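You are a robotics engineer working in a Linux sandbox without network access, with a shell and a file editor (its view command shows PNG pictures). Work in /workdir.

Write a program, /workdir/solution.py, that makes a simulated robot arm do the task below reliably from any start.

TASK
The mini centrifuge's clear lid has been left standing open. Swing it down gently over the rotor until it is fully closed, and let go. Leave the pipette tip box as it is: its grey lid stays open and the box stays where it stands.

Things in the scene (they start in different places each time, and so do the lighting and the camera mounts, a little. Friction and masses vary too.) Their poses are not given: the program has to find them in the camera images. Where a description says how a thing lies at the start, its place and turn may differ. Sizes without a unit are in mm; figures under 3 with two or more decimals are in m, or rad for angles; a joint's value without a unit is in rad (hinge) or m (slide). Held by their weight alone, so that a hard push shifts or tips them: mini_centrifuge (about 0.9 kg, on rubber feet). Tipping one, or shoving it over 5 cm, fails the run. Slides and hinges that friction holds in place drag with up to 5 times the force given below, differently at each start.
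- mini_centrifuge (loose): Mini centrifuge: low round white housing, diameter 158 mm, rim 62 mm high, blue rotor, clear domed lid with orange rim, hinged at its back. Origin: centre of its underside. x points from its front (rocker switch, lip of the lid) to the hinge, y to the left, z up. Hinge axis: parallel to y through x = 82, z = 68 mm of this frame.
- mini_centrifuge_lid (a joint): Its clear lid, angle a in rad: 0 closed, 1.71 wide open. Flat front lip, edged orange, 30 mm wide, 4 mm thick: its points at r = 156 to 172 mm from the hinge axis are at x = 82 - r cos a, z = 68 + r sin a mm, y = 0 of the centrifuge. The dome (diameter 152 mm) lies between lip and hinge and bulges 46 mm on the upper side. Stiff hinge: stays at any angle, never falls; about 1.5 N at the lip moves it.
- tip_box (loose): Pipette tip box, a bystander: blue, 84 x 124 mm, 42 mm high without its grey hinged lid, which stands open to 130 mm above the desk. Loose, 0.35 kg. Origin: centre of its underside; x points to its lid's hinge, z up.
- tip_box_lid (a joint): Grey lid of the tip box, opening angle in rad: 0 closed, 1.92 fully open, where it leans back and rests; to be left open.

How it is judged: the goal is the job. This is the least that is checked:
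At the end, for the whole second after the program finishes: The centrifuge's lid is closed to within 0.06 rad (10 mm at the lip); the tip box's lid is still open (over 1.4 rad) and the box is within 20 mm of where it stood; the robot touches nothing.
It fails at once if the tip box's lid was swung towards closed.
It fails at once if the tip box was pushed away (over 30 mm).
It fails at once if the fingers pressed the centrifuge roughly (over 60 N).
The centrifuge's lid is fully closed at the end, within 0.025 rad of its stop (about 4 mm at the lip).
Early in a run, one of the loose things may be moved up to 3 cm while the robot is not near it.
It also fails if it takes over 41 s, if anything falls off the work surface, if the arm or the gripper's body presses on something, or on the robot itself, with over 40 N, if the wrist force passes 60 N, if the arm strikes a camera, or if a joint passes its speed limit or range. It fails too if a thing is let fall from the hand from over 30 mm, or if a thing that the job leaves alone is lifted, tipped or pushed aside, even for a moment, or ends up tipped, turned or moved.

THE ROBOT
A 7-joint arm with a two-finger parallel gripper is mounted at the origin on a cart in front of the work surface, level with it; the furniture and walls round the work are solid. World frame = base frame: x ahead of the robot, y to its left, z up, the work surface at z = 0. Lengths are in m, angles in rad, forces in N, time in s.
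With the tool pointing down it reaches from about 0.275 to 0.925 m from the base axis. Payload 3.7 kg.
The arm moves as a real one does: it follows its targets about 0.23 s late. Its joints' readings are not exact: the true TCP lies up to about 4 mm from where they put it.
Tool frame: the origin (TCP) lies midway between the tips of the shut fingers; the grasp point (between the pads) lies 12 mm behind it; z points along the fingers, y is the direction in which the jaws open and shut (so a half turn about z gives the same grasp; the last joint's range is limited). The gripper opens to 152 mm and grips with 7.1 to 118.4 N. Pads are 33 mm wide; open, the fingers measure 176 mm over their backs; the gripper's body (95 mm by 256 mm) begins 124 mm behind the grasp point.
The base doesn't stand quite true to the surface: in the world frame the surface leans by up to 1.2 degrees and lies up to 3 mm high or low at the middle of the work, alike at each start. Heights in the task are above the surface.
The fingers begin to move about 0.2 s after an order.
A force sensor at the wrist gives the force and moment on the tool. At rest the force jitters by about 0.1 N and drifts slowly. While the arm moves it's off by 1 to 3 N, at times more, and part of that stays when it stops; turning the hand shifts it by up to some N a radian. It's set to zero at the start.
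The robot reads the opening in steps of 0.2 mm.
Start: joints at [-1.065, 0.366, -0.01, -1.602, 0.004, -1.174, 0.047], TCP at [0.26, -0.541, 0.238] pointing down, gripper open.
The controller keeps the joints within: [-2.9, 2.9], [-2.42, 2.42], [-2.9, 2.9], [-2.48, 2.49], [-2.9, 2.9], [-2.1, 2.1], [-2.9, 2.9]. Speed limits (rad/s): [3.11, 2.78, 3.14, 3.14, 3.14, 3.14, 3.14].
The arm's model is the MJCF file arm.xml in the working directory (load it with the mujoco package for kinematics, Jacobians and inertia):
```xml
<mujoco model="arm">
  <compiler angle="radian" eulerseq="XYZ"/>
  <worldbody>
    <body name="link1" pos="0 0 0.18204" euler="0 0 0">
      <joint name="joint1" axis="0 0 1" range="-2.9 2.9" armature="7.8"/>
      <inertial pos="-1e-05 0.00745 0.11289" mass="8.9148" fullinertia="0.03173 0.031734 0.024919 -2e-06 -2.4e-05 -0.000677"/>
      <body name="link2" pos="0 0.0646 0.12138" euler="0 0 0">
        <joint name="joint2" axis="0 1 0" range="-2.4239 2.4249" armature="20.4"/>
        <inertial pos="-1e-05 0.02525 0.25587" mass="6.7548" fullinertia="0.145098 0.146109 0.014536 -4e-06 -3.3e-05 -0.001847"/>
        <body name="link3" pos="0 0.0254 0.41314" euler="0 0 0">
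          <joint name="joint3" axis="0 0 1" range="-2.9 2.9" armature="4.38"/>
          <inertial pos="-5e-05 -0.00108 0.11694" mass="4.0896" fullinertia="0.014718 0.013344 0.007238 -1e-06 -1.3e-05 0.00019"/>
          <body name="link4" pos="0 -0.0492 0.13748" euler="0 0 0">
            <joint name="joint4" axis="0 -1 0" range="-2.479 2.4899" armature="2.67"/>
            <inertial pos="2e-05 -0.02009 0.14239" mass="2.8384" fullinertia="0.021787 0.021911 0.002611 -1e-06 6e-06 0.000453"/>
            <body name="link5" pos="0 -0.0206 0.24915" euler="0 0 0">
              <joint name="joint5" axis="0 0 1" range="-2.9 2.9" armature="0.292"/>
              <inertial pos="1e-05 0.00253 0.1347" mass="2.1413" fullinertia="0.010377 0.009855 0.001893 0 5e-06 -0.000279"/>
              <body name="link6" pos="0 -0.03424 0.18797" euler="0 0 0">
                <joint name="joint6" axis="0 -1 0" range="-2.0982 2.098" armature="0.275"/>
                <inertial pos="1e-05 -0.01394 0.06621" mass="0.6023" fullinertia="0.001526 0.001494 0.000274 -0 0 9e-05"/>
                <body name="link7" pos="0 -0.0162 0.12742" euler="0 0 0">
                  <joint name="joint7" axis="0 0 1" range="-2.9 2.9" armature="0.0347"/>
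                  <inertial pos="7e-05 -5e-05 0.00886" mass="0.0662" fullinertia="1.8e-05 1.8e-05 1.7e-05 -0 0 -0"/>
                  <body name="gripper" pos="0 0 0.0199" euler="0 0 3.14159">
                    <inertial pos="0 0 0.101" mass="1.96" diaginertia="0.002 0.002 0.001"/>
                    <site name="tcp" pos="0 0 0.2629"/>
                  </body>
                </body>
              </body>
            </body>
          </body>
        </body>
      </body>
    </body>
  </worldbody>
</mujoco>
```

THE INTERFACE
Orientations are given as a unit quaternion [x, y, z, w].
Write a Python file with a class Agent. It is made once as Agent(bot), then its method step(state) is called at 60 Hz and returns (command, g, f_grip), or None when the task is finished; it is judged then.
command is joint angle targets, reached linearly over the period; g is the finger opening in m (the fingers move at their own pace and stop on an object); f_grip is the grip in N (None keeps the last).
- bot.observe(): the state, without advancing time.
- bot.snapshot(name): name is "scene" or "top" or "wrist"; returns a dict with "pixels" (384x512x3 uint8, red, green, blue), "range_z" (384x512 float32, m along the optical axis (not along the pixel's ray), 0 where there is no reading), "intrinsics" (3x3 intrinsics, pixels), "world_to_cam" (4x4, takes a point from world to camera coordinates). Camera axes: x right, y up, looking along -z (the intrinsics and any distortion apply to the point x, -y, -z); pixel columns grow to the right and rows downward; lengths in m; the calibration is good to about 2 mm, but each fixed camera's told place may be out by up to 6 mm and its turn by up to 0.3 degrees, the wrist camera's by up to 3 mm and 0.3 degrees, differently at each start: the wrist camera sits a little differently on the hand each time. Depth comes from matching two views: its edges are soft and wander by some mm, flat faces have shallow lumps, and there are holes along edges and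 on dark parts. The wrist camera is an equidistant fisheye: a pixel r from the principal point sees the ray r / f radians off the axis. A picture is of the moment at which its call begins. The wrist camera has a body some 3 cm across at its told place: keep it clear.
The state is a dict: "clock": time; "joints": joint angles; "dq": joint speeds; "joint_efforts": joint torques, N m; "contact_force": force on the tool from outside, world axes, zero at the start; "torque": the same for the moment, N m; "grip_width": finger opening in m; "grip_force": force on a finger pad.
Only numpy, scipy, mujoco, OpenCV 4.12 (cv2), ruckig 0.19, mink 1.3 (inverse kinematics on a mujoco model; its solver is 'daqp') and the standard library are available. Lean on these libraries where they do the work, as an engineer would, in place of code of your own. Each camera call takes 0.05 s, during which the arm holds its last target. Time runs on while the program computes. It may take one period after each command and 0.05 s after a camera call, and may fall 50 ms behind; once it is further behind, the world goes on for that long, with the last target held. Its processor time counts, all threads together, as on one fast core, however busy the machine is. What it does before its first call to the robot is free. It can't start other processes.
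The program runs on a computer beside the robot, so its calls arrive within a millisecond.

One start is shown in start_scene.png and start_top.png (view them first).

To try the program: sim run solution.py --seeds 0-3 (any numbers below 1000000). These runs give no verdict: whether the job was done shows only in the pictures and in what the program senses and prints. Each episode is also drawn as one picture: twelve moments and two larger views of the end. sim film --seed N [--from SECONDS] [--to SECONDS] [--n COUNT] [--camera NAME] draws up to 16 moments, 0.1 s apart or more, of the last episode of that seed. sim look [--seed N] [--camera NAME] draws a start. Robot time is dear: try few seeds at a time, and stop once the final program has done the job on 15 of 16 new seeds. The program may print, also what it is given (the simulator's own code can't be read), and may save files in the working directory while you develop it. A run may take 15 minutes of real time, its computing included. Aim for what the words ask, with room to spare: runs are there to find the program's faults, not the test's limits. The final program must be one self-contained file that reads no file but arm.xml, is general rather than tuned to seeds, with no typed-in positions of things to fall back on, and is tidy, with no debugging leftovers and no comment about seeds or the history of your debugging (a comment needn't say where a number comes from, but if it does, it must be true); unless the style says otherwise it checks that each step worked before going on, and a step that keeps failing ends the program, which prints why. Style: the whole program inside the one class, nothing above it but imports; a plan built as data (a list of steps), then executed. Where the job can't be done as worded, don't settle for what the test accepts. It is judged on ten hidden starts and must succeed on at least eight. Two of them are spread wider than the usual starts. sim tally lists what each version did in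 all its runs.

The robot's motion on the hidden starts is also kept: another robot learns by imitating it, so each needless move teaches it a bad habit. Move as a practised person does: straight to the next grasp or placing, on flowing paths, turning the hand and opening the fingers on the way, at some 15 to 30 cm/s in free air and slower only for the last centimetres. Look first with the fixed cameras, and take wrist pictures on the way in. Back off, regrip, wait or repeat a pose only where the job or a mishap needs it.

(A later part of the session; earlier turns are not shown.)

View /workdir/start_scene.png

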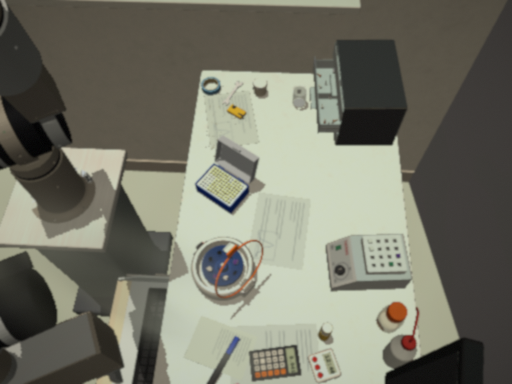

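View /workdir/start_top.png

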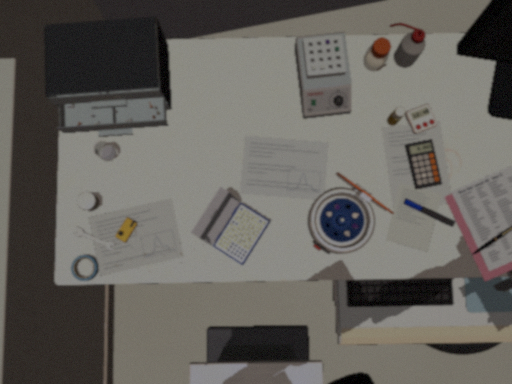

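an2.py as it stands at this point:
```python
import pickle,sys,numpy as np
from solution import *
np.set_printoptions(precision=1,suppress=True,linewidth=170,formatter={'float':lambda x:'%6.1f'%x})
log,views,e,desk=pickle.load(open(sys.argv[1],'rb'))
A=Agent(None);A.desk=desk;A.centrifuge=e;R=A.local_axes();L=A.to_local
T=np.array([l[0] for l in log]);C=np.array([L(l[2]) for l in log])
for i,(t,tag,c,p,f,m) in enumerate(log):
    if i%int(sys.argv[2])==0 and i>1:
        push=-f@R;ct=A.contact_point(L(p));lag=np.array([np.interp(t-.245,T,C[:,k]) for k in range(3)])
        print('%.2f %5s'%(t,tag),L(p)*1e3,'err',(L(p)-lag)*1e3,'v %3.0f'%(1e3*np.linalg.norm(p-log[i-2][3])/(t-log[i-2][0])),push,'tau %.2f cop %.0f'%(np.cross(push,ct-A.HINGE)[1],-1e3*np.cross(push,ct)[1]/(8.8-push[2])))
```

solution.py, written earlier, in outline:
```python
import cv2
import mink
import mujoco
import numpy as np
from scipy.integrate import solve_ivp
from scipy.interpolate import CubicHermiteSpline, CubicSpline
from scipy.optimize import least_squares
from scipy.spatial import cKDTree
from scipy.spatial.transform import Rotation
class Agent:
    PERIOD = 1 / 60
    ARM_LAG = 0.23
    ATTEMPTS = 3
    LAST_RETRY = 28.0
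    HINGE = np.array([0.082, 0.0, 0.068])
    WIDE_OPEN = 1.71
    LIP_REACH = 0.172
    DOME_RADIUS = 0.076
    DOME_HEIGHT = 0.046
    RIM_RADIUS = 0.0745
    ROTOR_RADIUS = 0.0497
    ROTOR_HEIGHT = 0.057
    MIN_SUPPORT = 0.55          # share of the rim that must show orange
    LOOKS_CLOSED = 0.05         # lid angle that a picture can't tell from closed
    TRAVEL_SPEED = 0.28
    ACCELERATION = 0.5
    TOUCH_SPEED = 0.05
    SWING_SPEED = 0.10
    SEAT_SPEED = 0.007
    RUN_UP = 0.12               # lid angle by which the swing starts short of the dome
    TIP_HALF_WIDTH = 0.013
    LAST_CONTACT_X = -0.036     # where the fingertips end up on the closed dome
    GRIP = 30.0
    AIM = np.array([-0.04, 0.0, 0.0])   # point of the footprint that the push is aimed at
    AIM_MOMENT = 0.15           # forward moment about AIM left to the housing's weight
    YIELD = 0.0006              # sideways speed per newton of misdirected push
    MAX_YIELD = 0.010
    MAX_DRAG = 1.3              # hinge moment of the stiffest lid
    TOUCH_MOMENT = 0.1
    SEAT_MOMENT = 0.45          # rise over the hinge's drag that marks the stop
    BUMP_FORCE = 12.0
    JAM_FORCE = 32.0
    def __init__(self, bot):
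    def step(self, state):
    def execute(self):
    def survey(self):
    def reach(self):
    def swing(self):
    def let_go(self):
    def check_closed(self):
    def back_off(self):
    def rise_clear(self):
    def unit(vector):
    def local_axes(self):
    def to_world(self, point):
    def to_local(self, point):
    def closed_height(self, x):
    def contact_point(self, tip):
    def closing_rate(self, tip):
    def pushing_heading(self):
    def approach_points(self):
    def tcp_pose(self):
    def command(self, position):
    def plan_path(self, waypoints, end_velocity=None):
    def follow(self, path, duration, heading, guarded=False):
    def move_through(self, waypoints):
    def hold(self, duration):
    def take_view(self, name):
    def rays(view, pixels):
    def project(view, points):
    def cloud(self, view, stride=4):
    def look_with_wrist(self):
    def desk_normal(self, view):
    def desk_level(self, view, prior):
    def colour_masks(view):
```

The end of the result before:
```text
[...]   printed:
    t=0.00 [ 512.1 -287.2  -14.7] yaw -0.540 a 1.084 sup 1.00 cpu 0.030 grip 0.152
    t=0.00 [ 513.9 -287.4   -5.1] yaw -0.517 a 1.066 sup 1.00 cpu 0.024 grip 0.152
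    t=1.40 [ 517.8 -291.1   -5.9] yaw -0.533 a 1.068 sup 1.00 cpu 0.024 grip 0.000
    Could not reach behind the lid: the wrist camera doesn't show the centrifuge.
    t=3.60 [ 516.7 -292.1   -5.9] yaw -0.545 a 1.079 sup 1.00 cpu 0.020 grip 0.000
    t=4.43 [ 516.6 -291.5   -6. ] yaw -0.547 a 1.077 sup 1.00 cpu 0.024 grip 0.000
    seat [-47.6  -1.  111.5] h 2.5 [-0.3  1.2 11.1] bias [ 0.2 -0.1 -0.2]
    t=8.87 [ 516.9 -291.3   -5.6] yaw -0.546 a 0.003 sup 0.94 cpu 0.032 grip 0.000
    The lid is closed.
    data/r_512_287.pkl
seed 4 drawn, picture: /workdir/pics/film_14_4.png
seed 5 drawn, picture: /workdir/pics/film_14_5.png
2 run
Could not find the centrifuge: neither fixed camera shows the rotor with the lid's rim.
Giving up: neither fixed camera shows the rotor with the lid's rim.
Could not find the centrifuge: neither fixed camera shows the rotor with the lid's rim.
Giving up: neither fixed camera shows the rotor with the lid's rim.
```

```bash
cd /workdir; cat > summ.py <<'E'
import pickle,sys,numpy as np
from solution import *
A=Agent(None)
for n in sys.argv[1:]:
    log,views,e,desk=pickle.load(open(n,'rb'));A.desk=desk;A.centrifuge=e;R=A.local_axes()
    rows=[]
    for t,tag,c,p,f,m in log:
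        if tag=='arc':
            push=-f@R;ct=A.contact_point(A.to_local(p));M=np.cross(push,ct)/(8.8-push[2])*1e3
            rows.append((np.cross(push,ct-A.HINGE)[1],-M[1],M[0],np.linalg.norm(push)))
    r=np.array(rows);r=np.array([np.convolve(c,np.ones(6)/6,'valid') for c in r.T]).T[:-8]
    print(n,'drag %.2f copx %.0f..%.0f copy %.0f swingF %.1f'%(np.median(r[:,0]),r[:,1].min(),r[:,1].max(),abs(r[:,2]).max(),r[:,3].max()))
E
sim run dev.py --seeds 10-17 | tee out.txt | grep -v drawn; python summ.py $(grep -o 'data/r_.*pkl' out.txt) data/r_590_100.pkl data/r_512_287.pkl
```

```text
seed 10: ran (9.3 s)
  peaks (forces smoothed over 0.04 s; joint_speed as a share of its limit): {'wrist_N': 13.83, 'joint_speed': 0.19}
  printed:
    t=0.00 [494.1  74.8   1.2] yaw -0.177 a 1.382 sup 1.00 cpu 0.034 grip 0.152
    t=0.00 [498.1  76.2   6.2] yaw -0.166 a 1.358 sup 0.95 cpu 0.024 grip 0.152
    t=2.42 [ 4.984e+02  7.320e+01 -4.000e-01] yaw -0.172 a 1.364 sup 1.00 cpu 0.022 grip 0.000
    seat [-50.5  -0.5 107.4] h -0.6 [ 0.2 -1.8  7.3] bias [ 0.6 -0.1 -0.2]
    t=7.95 [497.4  73.5  -1. ] yaw -0.173 a -0.007 sup 1.00 cpu 0.024 grip 0.000
    The lid is closed.
    data/r_494_74.pkl
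seed 11: ran (8.83 s)
  peaks (forces smoothed over 0.04 s; joint_speed as a share of its limit): {'wrist_N': 12.59, 'joint_speed': 0.23}
  printed:
    t=0.00 [519.2 110.3   1.5] yaw -0.905 a 1.044 sup 1.00 cpu 0.034 grip 0.152
    t=0.00 [521.2 110.1  -1.3] yaw -0.893 a 1.005 sup 1.00 cpu 0.020 grip 0.152
    t=2.52 [ 5.314e+02  1.109e+02 -2.000e-01] yaw -0.903 a 1.035 sup 1.00 cpu 0.024 grip 0.000
    seat [-54.2   0.8 106.6] h -0.1 [ 1.2 -1.4  6.1] bias [ 0.6 -0.2  0.5]
    t=7.48 [ 5.275e+02  1.104e+02 -2.000e-01] yaw -0.914 a 0.009 sup 0.99 cpu 0.024 grip 0.000
    The lid is closed.
    data/r_519_110.pkl
seed 12: ran (9.05 s)
  peaks (forces smoothed over 0.04 s; joint_speed as a share of its limit): {'wrist_N': 12.23, 'joint_speed': 0.16}
  printed:
    t=0.00 [ 455.9 -200.8   -6.8] yaw -0.452 a 1.435 sup 1.00 cpu 0.036 grip 0.152
    t=0.00 [ 458.6 -207.    -5.5] yaw -0.449 a 1.413 sup 1.00 cpu 0.024 grip 0.152
    t=1.43 [ 461.4 -208.6    1.4] yaw -0.459 a 1.417 sup 1.00 cpu 0.020 grip 0.000
    seat [-52.3  -0.6 102.8] h -4.6 [-1.8 -0.   6.2] bias [ 0.5 -0.3 -0.1]
    t=7.70 [ 460.  -207.5    0.9] yaw -0.457 a -0.028 sup 1.00 cpu 0.031 grip 0.000
    The lid is closed.
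    data/r_455_200.pkl
seed 13: ran (9.15 s)
  peaks (forces smoothed over 0.04 s; joint_speed as a share of its limit): {'wrist_N': 12.87, 'joint_speed': 0.15}
  printed:
    t=0.00 [ 562.3 -186.4    5.1] yaw -0.108 a 1.329 sup 1.00 cpu 0.032 grip 0.152
    t=0.00 [ 558.2 -186.9   -2.2] yaw -0.104 a 1.335 sup 1.00 cpu 0.024 grip 0.152
    t=1.90 [ 563.4 -194.9    1.7] yaw -0.106 a 1.328 sup 1.00 cpu 0.028 grip 0.000
    seat [-55.7   1.  102.8] h -3.2 [-0.8  0.5  6.7] bias [ 1.2 -0.3  0.3]
    t=7.80 [ 562.2 -194.1    1.9] yaw -0.112 a -0.026 sup 0.98 cpu 0.024 grip 0.000
    The lid is closed.
    data/r_562_186.pkl
seed 14: ran (9.52 s)
  peaks (forces smoothed over 0.04 s; joint_speed as a share of its limit): {'wrist_N': 13.45, 'joint_speed': 0.16}
  printed:
    t=0.00 [ 519.7 -134.5   -2. ] yaw -0.004 a 1.413 sup 0.97 cpu 0.021 grip 0.152
    t=0.00 [ 520.  -135.3   -3.2] yaw 0.007 a 1.388 sup 0.94 cpu 0.020 grip 0.152
    t=1.98 [ 524.2 -144.2    1.9] yaw -0.005 a 1.386 sup 0.99 cpu 0.020 grip 0.000
    seat [-55.    0.4 102.1] h -4.2 [0. 0. 7.] bias [0.4 0.7 0.1]
    t=8.17 [ 523.1 -144.4    1.4] yaw -0.003 a -0.028 sup 0.99 cpu 0.028 grip 0.000
    The lid is closed.
    data/r_519_134.pkl
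seed 15: ran (10.32 s)
  peaks (forces smoothed over 0.04 s; joint_speed as a share of its limit): {'wrist_N': 16.29, 'joint_speed': 0.27}
  printed:
    t=0.00 [510.2 161.2   1.6] yaw -0.757 a 1.403 sup 1.00 cpu 0.034 grip 0.152
    t=0.00 [512.6 157.4   2.9] yaw -0.757 a 1.386 sup 1.00 cpu 0.020 grip 0.152
    t=2.75 [521.9 161.    4.2] yaw -0.770 a 1.396 sup 0.88 cpu 0.020 grip 0.000
    seat [-54.3   0.2 103. ] h -3.6 [ 1.4 -0.8 10.6] bias [-0.6  0.4  0.1]
    t=8.97 [516.5 159.2   2.8] yaw -0.774 a 0.003 sup 0.99 cpu 0.028 grip 0.000
    The lid is closed.
    data/r_510_161.pkl
seed 16: ran (8.12 s)
  peaks (forces smoothed over 0.04 s; joint_speed as a share of its limit): {'wrist_N': 14.32, 'joint_speed': 0.2}
  printed:
    t=0.00 [ 453.4 -201.8   -6.6] yaw -0.070 a 1.097 sup 1.00 cpu 0.032 grip 0.152
    t=0.00 [ 460.2 -191.    -5.7] yaw -0.061 a 1.085 sup 1.00 cpu 0.024 grip 0.152
    t=1.52 [ 458.1 -198.2   -2.5] yaw -0.073 a 1.088 sup 1.00 cpu 0.030 grip 0.000
    seat [-52.1  -0.9 105.9] h -1.6 [0.2 0.8 6.9] bias [1.3 1.  0.4]
    t=6.77 [ 457.3 -199.1   -2. ] yaw -0.081 a 0.003 sup 0.97 cpu 0.023 grip 0.000
    The lid is closed.
    data/r_453_201.pkl
seed 17: ran (9.48 s)
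  peaks (forces smoothed over 0.04 s; joint_speed as a share of its limit): {'wrist_N': 14.69, 'joint_speed': 0.19}
  printed:
    t=0.00 [494.9  96.1  -3. ] yaw 0.044 a 1.177 sup 1.00 cpu 0.029 grip 0.152
    t=0.00 [499.8  95.    0.8] yaw 0.087 a 1.158 sup 0.98 cpu 0.023 grip 0.152
    t=2.53 [507.1  91.7   3.3] yaw 0.042 a 1.169 sup 1.00 cpu 0.024 grip 0.000
    seat [-55.4  -0.2 103.5] h -2.6 [0.5 0.  7.7] bias [0.1 0.2 0.2]
    t=8.13 [505.6  92.    3.3] yaw 0.034 a -0.010 sup 0.98 cpu 0.028 grip 0.000
    The lid is closed.
    data/r_494_96.pkl
8 run
data/r_494_74.pkl drag 0.12 copx -40..15 copy 27 swingF 2.8
data/r_519_110.pkl drag 0.16 copx -26..51 copy 34 swingF 11.7
data/r_455_200.pkl drag 0.04 copx -6..56 copy 18 swingF 9.2
data/r_562_186.pkl drag 0.11 copx -24..40 copy 52 swingF 8.7
data/r_519_134.pkl drag 0.11 copx -31..46 copy 50 swingF 8.4
data/r_510_161.pkl drag 0.57 copx -72..35 copy 28 swingF 14.7
data/r_453_201.pkl drag 0.17 copx -47..16 copy 26 swingF 3.3
data/r_494_96.pkl drag 0.30 copx -38..36 copy 28 swingF 10.5
data/r_590_100.pkl drag 0.09 copx -66..97 copy 72 swingF 6.0
data/r_512_287.pkl drag 0.24 copx -50..-8 copy 40 swingF 3.1
```

```bash
cd /workdir; python an2.py data/r_510_161.pkl 5 | grep -v reach; echo; python an2.py data/r_519_110.pkl 5 | grep -v reach | head -30; echo;  python an2.py data/r_455_200.pkl 5 | grep -v reach | head -34
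python - <<'E'
import pickle,cv2,numpy as np
ims=[]
for n in('510_161','519_110'):
    V=pickle.load(open(f'data/r_{n}.pkl','rb'))[1];ims.append(np.hstack([v[2]['rgb'][...,::-1] for v in V[2:4]]))
cv2.imwrite('pics/z.png',np.vstack(ims))
E
```

View /workdir/pics/z.png

```text
3.90   arc [ 125.6   -2.5  222.5] err [  -1.2    0.5    4.5] v  99 [  -0.6   -0.8    1.3] tau 0.13 cop -38
3.98   arc [ 123.5    1.0  218.0] err [   0.1    2.0    5.7] v  69 [  -1.5   -0.0   -0.2] tau 0.22 cop -34
4.07   arc [ 118.8    1.3  214.6] err [   0.1    1.4    4.2] v  73 [  -0.5   -0.1    0.2] tau 0.07 cop -14
4.15   arc [ 113.7    0.8  211.2] err [  -0.3    0.8    0.5] v  73 [  -0.6    0.1   -0.4] tau 0.08 cop -10
4.23   arc [ 108.5    0.2  208.3] err [  -0.9    0.2   -2.8] v  69 [   0.0   -0.3    1.0] tau 0.01 cop -12
4.32   arc [ 103.4   -0.0  207.9] err [  -1.0   -0.1   -3.7] v  59 [  -3.7    0.9   -1.0] tau 0.51 cop -69
4.40   arc [  99.3    0.1  209.6] err [   0.3    0.1   -2.2] v  59 [  -5.7    0.4   -3.7] tau 0.79 cop -70
4.48   arc [  93.6    0.1  211.0] err [   0.4    0.1   -0.9] v  74 [  -5.1    0.0   -3.8] tau 0.73 cop -61
4.57   arc [  87.1    0.0  211.3] err [   0.3   -0.0   -0.3] v  79 [  -4.4   -0.3   -2.3] tau 0.65 cop -68
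4.65   arc [  80.2   -0.1  210.7] err [   0.0   -0.1   -0.2] v  85 [  -4.5   -0.8   -2.8] tau 0.69 cop -67
4.73   arc [  73.0   -0.2  209.5] err [  -0.1   -0.2   -0.3] v  89 [  -5.0   -1.8   -2.7] tau 0.76 cop -76
4.82   arc [  65.5   -0.3  207.8] err [  -0.3   -0.3   -0.4] v  94 [  -4.1   -1.0   -2.6] tau 0.65 cop -64
4.90   arc [  57.7   -0.4  205.6] err [  -0.3   -0.4   -0.6] v  98 [  -4.5   -0.3   -3.3] tau 0.74 cop -64
4.98   arc [  49.8   -0.5  203.1] err [  -0.4   -0.5   -0.5] v 100 [  -2.0    0.4   -8.0] tau 0.63 cop -6
5.07   arc [  42.0   -0.4  200.4] err [  -0.3   -0.6   -0.3] v 100 [  -1.2    0.6  -11.2] tau 0.75 cop 4
5.15   arc [  34.3   -0.5  197.1] err [  -0.5   -0.6    0.0] v 101 [   0.8    0.6  -12.4] tau 0.65 cop 20
5.23   arc [  26.7   -0.5  193.5] err [  -0.6   -0.7    0.2] v 101 [   1.9    0.2  -13.7] tau 0.70 cop 25
5.32   arc [  19.3   -0.5  189.5] err [  -0.7   -0.7    0.2] v 101 [   2.8   -0.1  -14.2] tau 0.73 cop 27
5.40   arc [  12.2   -0.6  185.1] err [  -0.8   -0.7    0.2] v 101 [   3.0   -0.3  -14.5] tau 0.85 cop 24
5.48   arc [   5.3   -0.6  180.4] err [  -0.9   -0.8    0.1] v 101 [   4.5    0.2  -14.0] tau 0.74 cop 31
5.57   arc [  -1.4   -0.6  175.4] err [  -0.9   -0.7    0.1] v  98 [   4.5   -1.1  -10.5] tau 0.53 cop 33
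5.65   arc [  -7.6   -0.6  170.4] err [  -0.8   -0.7    0.4] v  95 [   1.4   -0.3   -7.2] tau 0.57 cop 8
5.73   arc [ -13.4   -0.5  165.5] err [  -0.4   -0.6    1.1] v  90 [  -1.9    1.1   -3.0] tau 0.49 cop -31
5.82   arc [ -18.9   -0.1  160.8] err [   0.2   -0.2    2.1] v  85 [  -2.8    1.8   -2.9] tau 0.56 cop -44
5.90   arc [ -23.9    0.5  156.3] err [   0.8    0.3    3.6] v  82 [  -2.7    1.0   -2.8] tau 0.52 cop -41
5.98   arc [ -28.6    0.5  150.2] err [   1.1    0.4    3.5] v  96 [  -1.8    1.2   -3.1] tau 0.46 cop -28
6.07   arc [ -33.0    0.3  143.4] err [   1.0    0.2    2.4] v  96 [   3.0   -0.4   -6.3] tau 0.41 cop 21
6.15   arc [ -36.8    0.1  137.2] err [   0.6    0.2    1.6] v  83 [   5.9   -1.8   -8.7] tau 0.51 cop 34
6.23   arc [ -40.0    0.1  132.2] err [   0.4    0.2    1.6] v  65 [   5.3   -1.3   -9.1] tau 0.65 cop 25
6.32   arc [ -42.4    0.1  128.2] err [   0.3    0.2    1.7] v  54 [   4.3   -0.6   -7.7] tau 0.60 cop 20
6.40   arc [ -44.5    0.1  124.8] err [   0.4    0.2    1.7] v  46 [   1.7   -0.5   -5.9] tau 0.57 cop 2
6.48   arc [ -46.1    0.1  121.9] err [   0.5    0.2    1.5] v  38 [   0.7   -0.2   -4.9] tau 0.52 cop -5
6.57   arc [ -47.4    0.2  119.4] err [   0.7    0.1    1.4] v  32 [   0.4   -0.1   -4.7] tau 0.52 cop -8
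6.65   arc [ -48.4    0.1  117.1] err [   0.8    0.0    1.1] v  29 [   0.7    0.1   -4.8] tau 0.53 cop -7
6.73   arc [ -49.2    0.1  115.1] err [   0.8   -0.0    0.8] v  26 [   1.2   -1.1   -5.4] tau 0.58 cop -4
6.82   arc [ -49.9    0.1  113.4] err [   0.8   -0.0    0.6] v  21 [   2.1   -1.2   -5.3] tau 0.53 cop 3
6.90   arc [ -50.5    0.1  112.0] err [   0.8   -0.0    0.5] v  16 [   1.8   -1.1   -5.9] tau 0.63 cop -1
6.98   arc [ -50.9    0.1  111.0] err [   0.8   -0.1    0.4] v  12 [   1.4   -1.3   -5.2] tau 0.57 cop -3
7.07   arc [ -51.3    0.1  110.2] err [   0.8   -0.1    0.3] v  10 [   0.4   -1.2   -5.2] tau 0.61 cop -11
7.15   arc [ -51.6    0.1  109.6] err [   0.9   -0.2    0.2] v   8 [  -0.5   -0.9   -4.3] tau 0.55 cop -17
7.23   arc [ -51.9    0.1  109.0] err [   1.0   -0.2    0.1] v   7 [  -1.5   -0.4   -4.4] tau 0.59 cop -25
7.32   arc [ -52.1    0.1  108.5] err [   1.0   -0.3    0.1] v   7 [  -1.8   -0.1   -4.2] tau 0.58 cop -27
7.40   arc [ -52.8    0.1  107.8] err [   0.7   -0.3   -0.0] v  10 [  -2.5   -0.0   -3.7] tau 0.56 cop -34
7.48   arc [ -53.0    0.1  107.3] err [   0.6   -0.3   -0.1] v   8 [  -2.4   -0.2   -3.9] tau 0.57 cop -33
7.57   arc [ -53.2    0.1  106.7] err [   0.6   -0.3   -0.1] v   8 [  -2.4    0.2   -4.0] tau 0.58 cop -32
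7.65   arc [ -53.4    0.2  106.1] err [   0.5   -0.3   -0.1] v   7 [  -2.3    0.1   -4.0] tau 0.58 cop -32
7.73   arc [ -53.6    0.2  105.6] err [   0.4   -0.3   -0.0] v   7 [  -2.0    0.2   -3.5] tau 0.51 cop -29
7.82   arc [ -53.8    0.1  105.0] err [   0.4   -0.4   -0.1] v   7 [  -2.0    0.0   -4.0] tau 0.56 cop -29
7.90   arc [ -54.0    0.1  104.4] err [   0.3   -0.4   -0.1] v   7 [  -2.0    0.2   -4.1] tau 0.58 cop -29
7.98   arc [ -54.1    0.1  103.8] err [   0.3   -0.4   -0.0] v   7 [  -1.2    0.1   -3.7] tau 0.50 cop -22
8.07   arc [ -54.3    0.2  103.3] err [   0.3   -0.3   -0.0] v   7 [  -0.9    0.1   -5.1] tau 0.66 cop -22
8.15    up [ -54.3    0.2  102.9] err [   0.4   -0.3    0.2] v   3 [  -1.4    1.2  -11.7] tau 1.50 cop -31
8.23    up [ -54.4    0.3  102.7] err [   0.4   -0.2    0.5] v   2 [  -1.9    1.9  -16.3] tau 2.07 cop -35
8.32    up [ -54.4    0.3  102.7] err [   0.6   -0.2    1.1] v   0 [  -2.1    2.3  -16.6] tau 2.12 cop -36
8.40    up [ -54.4    0.3  102.7] err [   0.7   -0.2    1.0] v   1 [  -2.2    2.2  -16.8] tau 2.15 cop -36
8.48    up [ -54.7   -0.4  102.9] err [   0.2   -0.8   -2.0] v  14 [  -5.8   -6.9   -7.7] tau 1.16 cop -56
8.57    up [ -57.0   -5.7  106.2] err [  -2.6   -6.2   -5.3] v  95 [   0.1    1.9    3.2] tau -0.41 cop 26
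8.65    up [ -58.0   -6.0  116.9] err [  -3.7   -6.4   -4.6] v 156 [   0.1   -0.0    0.9] tau -0.12 cop 6
8.73    up [ -59.4   -3.6  131.5] err [  -3.8   -4.1   -3.3] v 179 [  -1.5   -0.9   -0.7] tau 0.18 cop -24
8.82    up [ -62.8   -2.7  145.0] err [  -2.9   -3.1   -5.1] v 161 [   0.3    0.5    0.5] tau -0.09 cop 8
8.90    up [ -67.0   -2.2  156.6] err [  -1.7   -2.7   -6.0] v 144 [  -0.1    0.6   -1.1] tau 0.15 cop -7

3.48   arc [  69.1   -5.6  219.7] err [  -4.8   -2.3    2.7] v 117 [   0.5   -0.9    0.9] tau -0.10 cop 8
3.57   arc [  67.9   -0.5  215.7] err [  -2.1    0.3    4.2] v  67 [  -0.5    0.5    0.8] tau 0.05 cop -18
3.65   arc [  65.7    2.9  213.9] err [   0.8    2.9    5.1] v  50 [   0.3   -0.8   -0.6] tau -0.03 cop 11
3.73   arc [  61.1    2.5  210.8] err [   0.5    2.5    3.0] v  74 [   0.8   -0.0   -0.1] tau -0.12 cop 20
3.82   arc [  55.9    1.5  207.1] err [  -0.2    1.5    0.5] v  79 [   0.2   -0.1    1.1] tau -0.08 cop -0
3.90   arc [  50.6    1.2  203.8] err [  -0.4    1.2   -1.2] v  74 [   2.3   -1.0  -10.8] tau 0.17 cop 45
3.98   arc [  45.1    1.1  200.5] err [  -0.6    1.1   -2.7] v  79 [   2.6   -1.5  -11.1] tau 0.20 cop 44
4.07   arc [  39.3    1.1  197.7] err [  -0.8    1.1   -3.4] v  77 [   2.4   -0.6   -9.5] tau 0.21 cop 40
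4.15   arc [  33.3    1.2  195.3] err [  -0.9    1.1   -3.4] v  79 [   3.0   -0.3   -9.0] tau 0.17 cop 43
4.23   arc [  27.0    1.3  192.6] err [  -0.9    1.2   -3.5] v  84 [   3.9   -1.8   -8.5] tau 0.09 cop 50
4.32   arc [  20.5    1.4  189.4] err [  -0.8    1.2   -3.7] v  88 [   2.9   -1.3   -6.9] tau 0.17 cop 38
4.40   arc [  14.0    1.5  185.5] err [  -0.6    1.3   -3.9] v  92 [   1.1   -2.2   -4.2] tau 0.21 cop 17
4.48   arc [   7.4    1.5  181.0] err [  -0.3    1.3   -4.1] v  96 [  -0.4   -2.3   -2.2] tau 0.23 cop -7
4.57   arc [   0.7    0.7  176.4] err [  -0.4    0.4   -3.7] v  98 [  -0.5    0.1   -0.8] tau 0.13 cop -10
4.65   arc [  -5.7    0.2  171.8] err [  -0.5   -0.2   -3.0] v  93 [  -0.8    0.6   -0.8] tau 0.16 cop -16
4.73   arc [ -11.8    0.3  167.1] err [  -0.4   -0.2   -2.0] v  91 [  -0.3    1.2   -0.5] tau 0.08 cop -6
4.82   arc [ -17.5    0.5  162.6] err [  -0.3    0.0   -0.6] v  86 [  -0.7    1.1   -0.6] tau 0.13 cop -13
4.90   arc [ -22.9    1.0  158.3] err [  -0.0    0.5    1.3] v  81 [  -0.0    1.1   -0.5] tau 0.05 cop -2
4.98   arc [ -27.7    1.6  154.2] err [   0.3    1.2    3.3] v  76 [  -1.5    1.3   -1.8] tau 0.32 cop -26
5.07   arc [ -32.1    1.8  148.7] err [   0.5    1.4    3.6] v  88 [   0.1    1.4   -1.8] tau 0.18 cop -3
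5.15   arc [ -36.1    1.8  142.2] err [   0.5    1.4    2.5] v  91 [   1.2   -1.1   -2.3] tau 0.16 cop 10
5.23   arc [ -39.7    1.6  136.0] err [   0.3    1.3    1.5] v  83 [   5.0   -2.7   -4.1] tau 0.11 cop 45
5.32   arc [ -42.6    1.5  130.7] err [   0.1    1.2    1.0] v  68 [   5.5   -2.6   -3.7] tau 0.06 cop 49
5.40   arc [ -45.0    1.5  126.4] err [   0.0    1.3    0.9] v  54 [   3.4   -3.1   -3.5] tau 0.21 cop 25
5.48   arc [ -46.8    1.4  122.9] err [   0.1    1.1    0.8] v  44 [   0.8   -2.6   -1.5] tau 0.13 cop 5
5.57   arc [ -48.4    0.9  120.0] err [   0.1    0.4    0.5] v  39 [   0.1   -1.3   -1.3] tau 0.15 cop -3
5.65   arc [ -49.6    0.7  117.5] err [   0.2    0.0    0.3] v  31 [   0.0   -1.3   -0.9] tau 0.11 cop -3
5.73   arc [ -50.2    0.6  115.6] err [   0.6   -0.2    0.2] v  22 [   0.6   -0.9   -1.7] tau 0.17 cop 1
5.82   arc [ -50.9    0.6  114.0] err [   0.6   -0.2    0.2] v  20 [  -0.1   -0.7   -1.4] tau 0.18 cop -7
5.90   arc [ -51.5    0.7  112.6] err [   0.6   -0.3    0.2] v  17 [  -0.6   -0.9   -1.5] tau 0.21 cop -12

2.57   arc [ 129.3   -1.8  220.0] err [  -0.5    0.9    2.7] v 110 [   0.6   -0.2    0.8] tau -0.07 cop 5
2.65   arc [ 125.1   -0.3  213.7] err [  -1.2    0.6    1.9] v  91 [   1.2   -0.4    0.2] tau -0.17 cop 27
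2.73   arc [ 120.3   -0.2  208.4] err [  -1.4   -0.1   -1.4] v  83 [   0.8   -0.3    1.2] tau -0.09 cop 5
2.82   arc [ 115.5   -0.3  206.4] err [  -1.5   -0.3   -3.8] v  56 [   0.6    0.1    1.3] tau -0.05 cop -2
2.90   arc [ 111.0   -0.3  207.7] err [  -1.4   -0.3   -3.2] v  57 [   0.3    0.4   -0.1] tau -0.04 cop 8
2.98   arc [ 106.3   -0.3  209.7] err [  -1.1   -0.3   -1.7] v  63 [   0.6    0.5   -0.2] tau -0.08 cop 16
3.07   arc [ 101.0   -0.2  211.1] err [  -1.0   -0.2   -0.6] v  67 [   0.6    0.4   -0.5] tau -0.09 cop 19
3.15   arc [  95.2   -0.1  211.8] err [  -1.0   -0.1   -0.2] v  72 [   1.2    0.5   -0.2] tau -0.17 cop 30
3.23   arc [  89.2   -0.0  211.8] err [  -0.7   -0.0   -0.1] v  72 [  -0.7    0.8   -0.5] tau 0.10 cop -11
3.32   arc [  82.5   -0.0  211.4] err [  -0.7   -0.0   -0.1] v  84 [  -0.6    0.2   -1.2] tau 0.10 cop -3
3.40   arc [  75.2   -0.0  210.5] err [  -0.9   -0.0   -0.2] v  90 [  -0.5    0.1   -1.9] tau 0.11 cop 1
3.48   arc [  67.6   -0.0  209.2] err [  -1.0   -0.0   -0.4] v  94 [   0.6    0.7   -2.3] tau -0.02 cop 23
3.57   arc [  59.8   -0.0  207.4] err [  -1.1   -0.0   -0.4] v  97 [   0.8    0.6   -3.3] tau 0.01 cop 26
3.65   arc [  51.9   -0.1  205.2] err [  -1.0   -0.1   -0.5] v  99 [   0.6    0.9   -5.0] tau 0.13 cop 23
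3.73   arc [  44.0   -0.1  202.5] err [  -1.0   -0.1   -0.5] v 101 [   1.8    1.5   -5.1] tau 0.01 cop 38
3.82   arc [  36.1   -0.1  199.4] err [  -1.2   -0.1   -0.5] v 102 [   3.3    1.0   -7.1] tau -0.02 cop 52
3.90   arc [  28.3   -0.1  195.9] err [  -1.4   -0.1   -0.4] v 101 [   4.0    0.0   -7.1] tau -0.03 cop 56
3.98   arc [  20.9   -0.2  192.0] err [  -1.5   -0.1   -0.5] v 101 [   3.5   -0.3   -8.5] tau 0.20 cop 42
4.07   arc [  13.7   -0.2  187.5] err [  -1.6   -0.2   -0.6] v 102 [   4.6   -0.0   -7.8] tau 0.08 cop 53
4.15   arc [   6.7   -0.2  182.7] err [  -1.8   -0.2   -0.6] v 102 [   4.7    0.7   -6.1] tau -0.01 cop 56
4.23   arc [  -0.1   -0.3  177.7] err [  -2.0   -0.2   -0.6] v 102 [   4.6   -0.4   -6.4] tau 0.10 cop 48
4.32   arc [  -6.7   -0.3  172.3] err [  -2.1   -0.2   -0.8] v 101 [   5.3   -0.2   -5.2] tau -0.03 cop 58
4.40   arc [ -12.9   -0.3  166.6] err [  -2.2   -0.3   -0.9] v 102 [   4.8    0.7   -5.4] tau 0.07 cop 50
4.48   arc [ -18.9   -0.3  160.6] err [  -2.4   -0.3   -0.9] v 102 [   5.1    0.8   -5.4] tau 0.07 cop 50
4.57   arc [ -24.5   -0.3  154.6] err [  -2.4   -0.3   -0.7] v  97 [   5.7    1.0   -5.1] tau 0.02 cop 56
4.65   arc [ -27.9   -0.2  148.9] err [  -0.7   -0.2   -0.3] v  72 [   2.3    0.6   -2.2] tau 0.03 cop 28
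4.73   arc [ -31.5   -0.2  143.9] err [   0.3   -0.1    0.1] v  73 [   2.2    0.2   -0.8] tau -0.08 cop 31
4.82   arc [ -34.6   -0.1  139.5] err [   0.8   -0.1    0.9] v  61 [   1.0    1.0   -0.8] tau 0.01 cop 13
4.90   arc [ -37.1   -0.1  135.7] err [   1.3   -0.1    1.7] v  53 [   1.5    0.6   -0.8] tau -0.02 cop 20
4.98   arc [ -39.3   -0.1  132.5] err [   1.6   -0.0    2.7] v  44 [   0.6    0.5   -0.5] tau 0.01 cop 7
5.07   arc [ -41.1   -0.1  129.5] err [   1.7   -0.0    3.3] v  46 [   1.4    1.0   -1.5] tau 0.08 cop 13
5.15   arc [ -43.4   -0.1  125.5] err [   1.1   -0.1    2.7] v  56 [   2.6   -0.3   -1.8] tau 0.05 cop 26
5.23   arc [ -45.5   -0.2  121.5] err [   0.4   -0.1    1.6] v  52 [   3.2   -0.5   -1.9] tau 0.04 cop 31
5.32   arc [ -47.1   -0.3  118.1] err [  -0.1   -0.2    0.9] v  41 [   3.4   -0.2   -1.5] tau 0.00 cop 34
```

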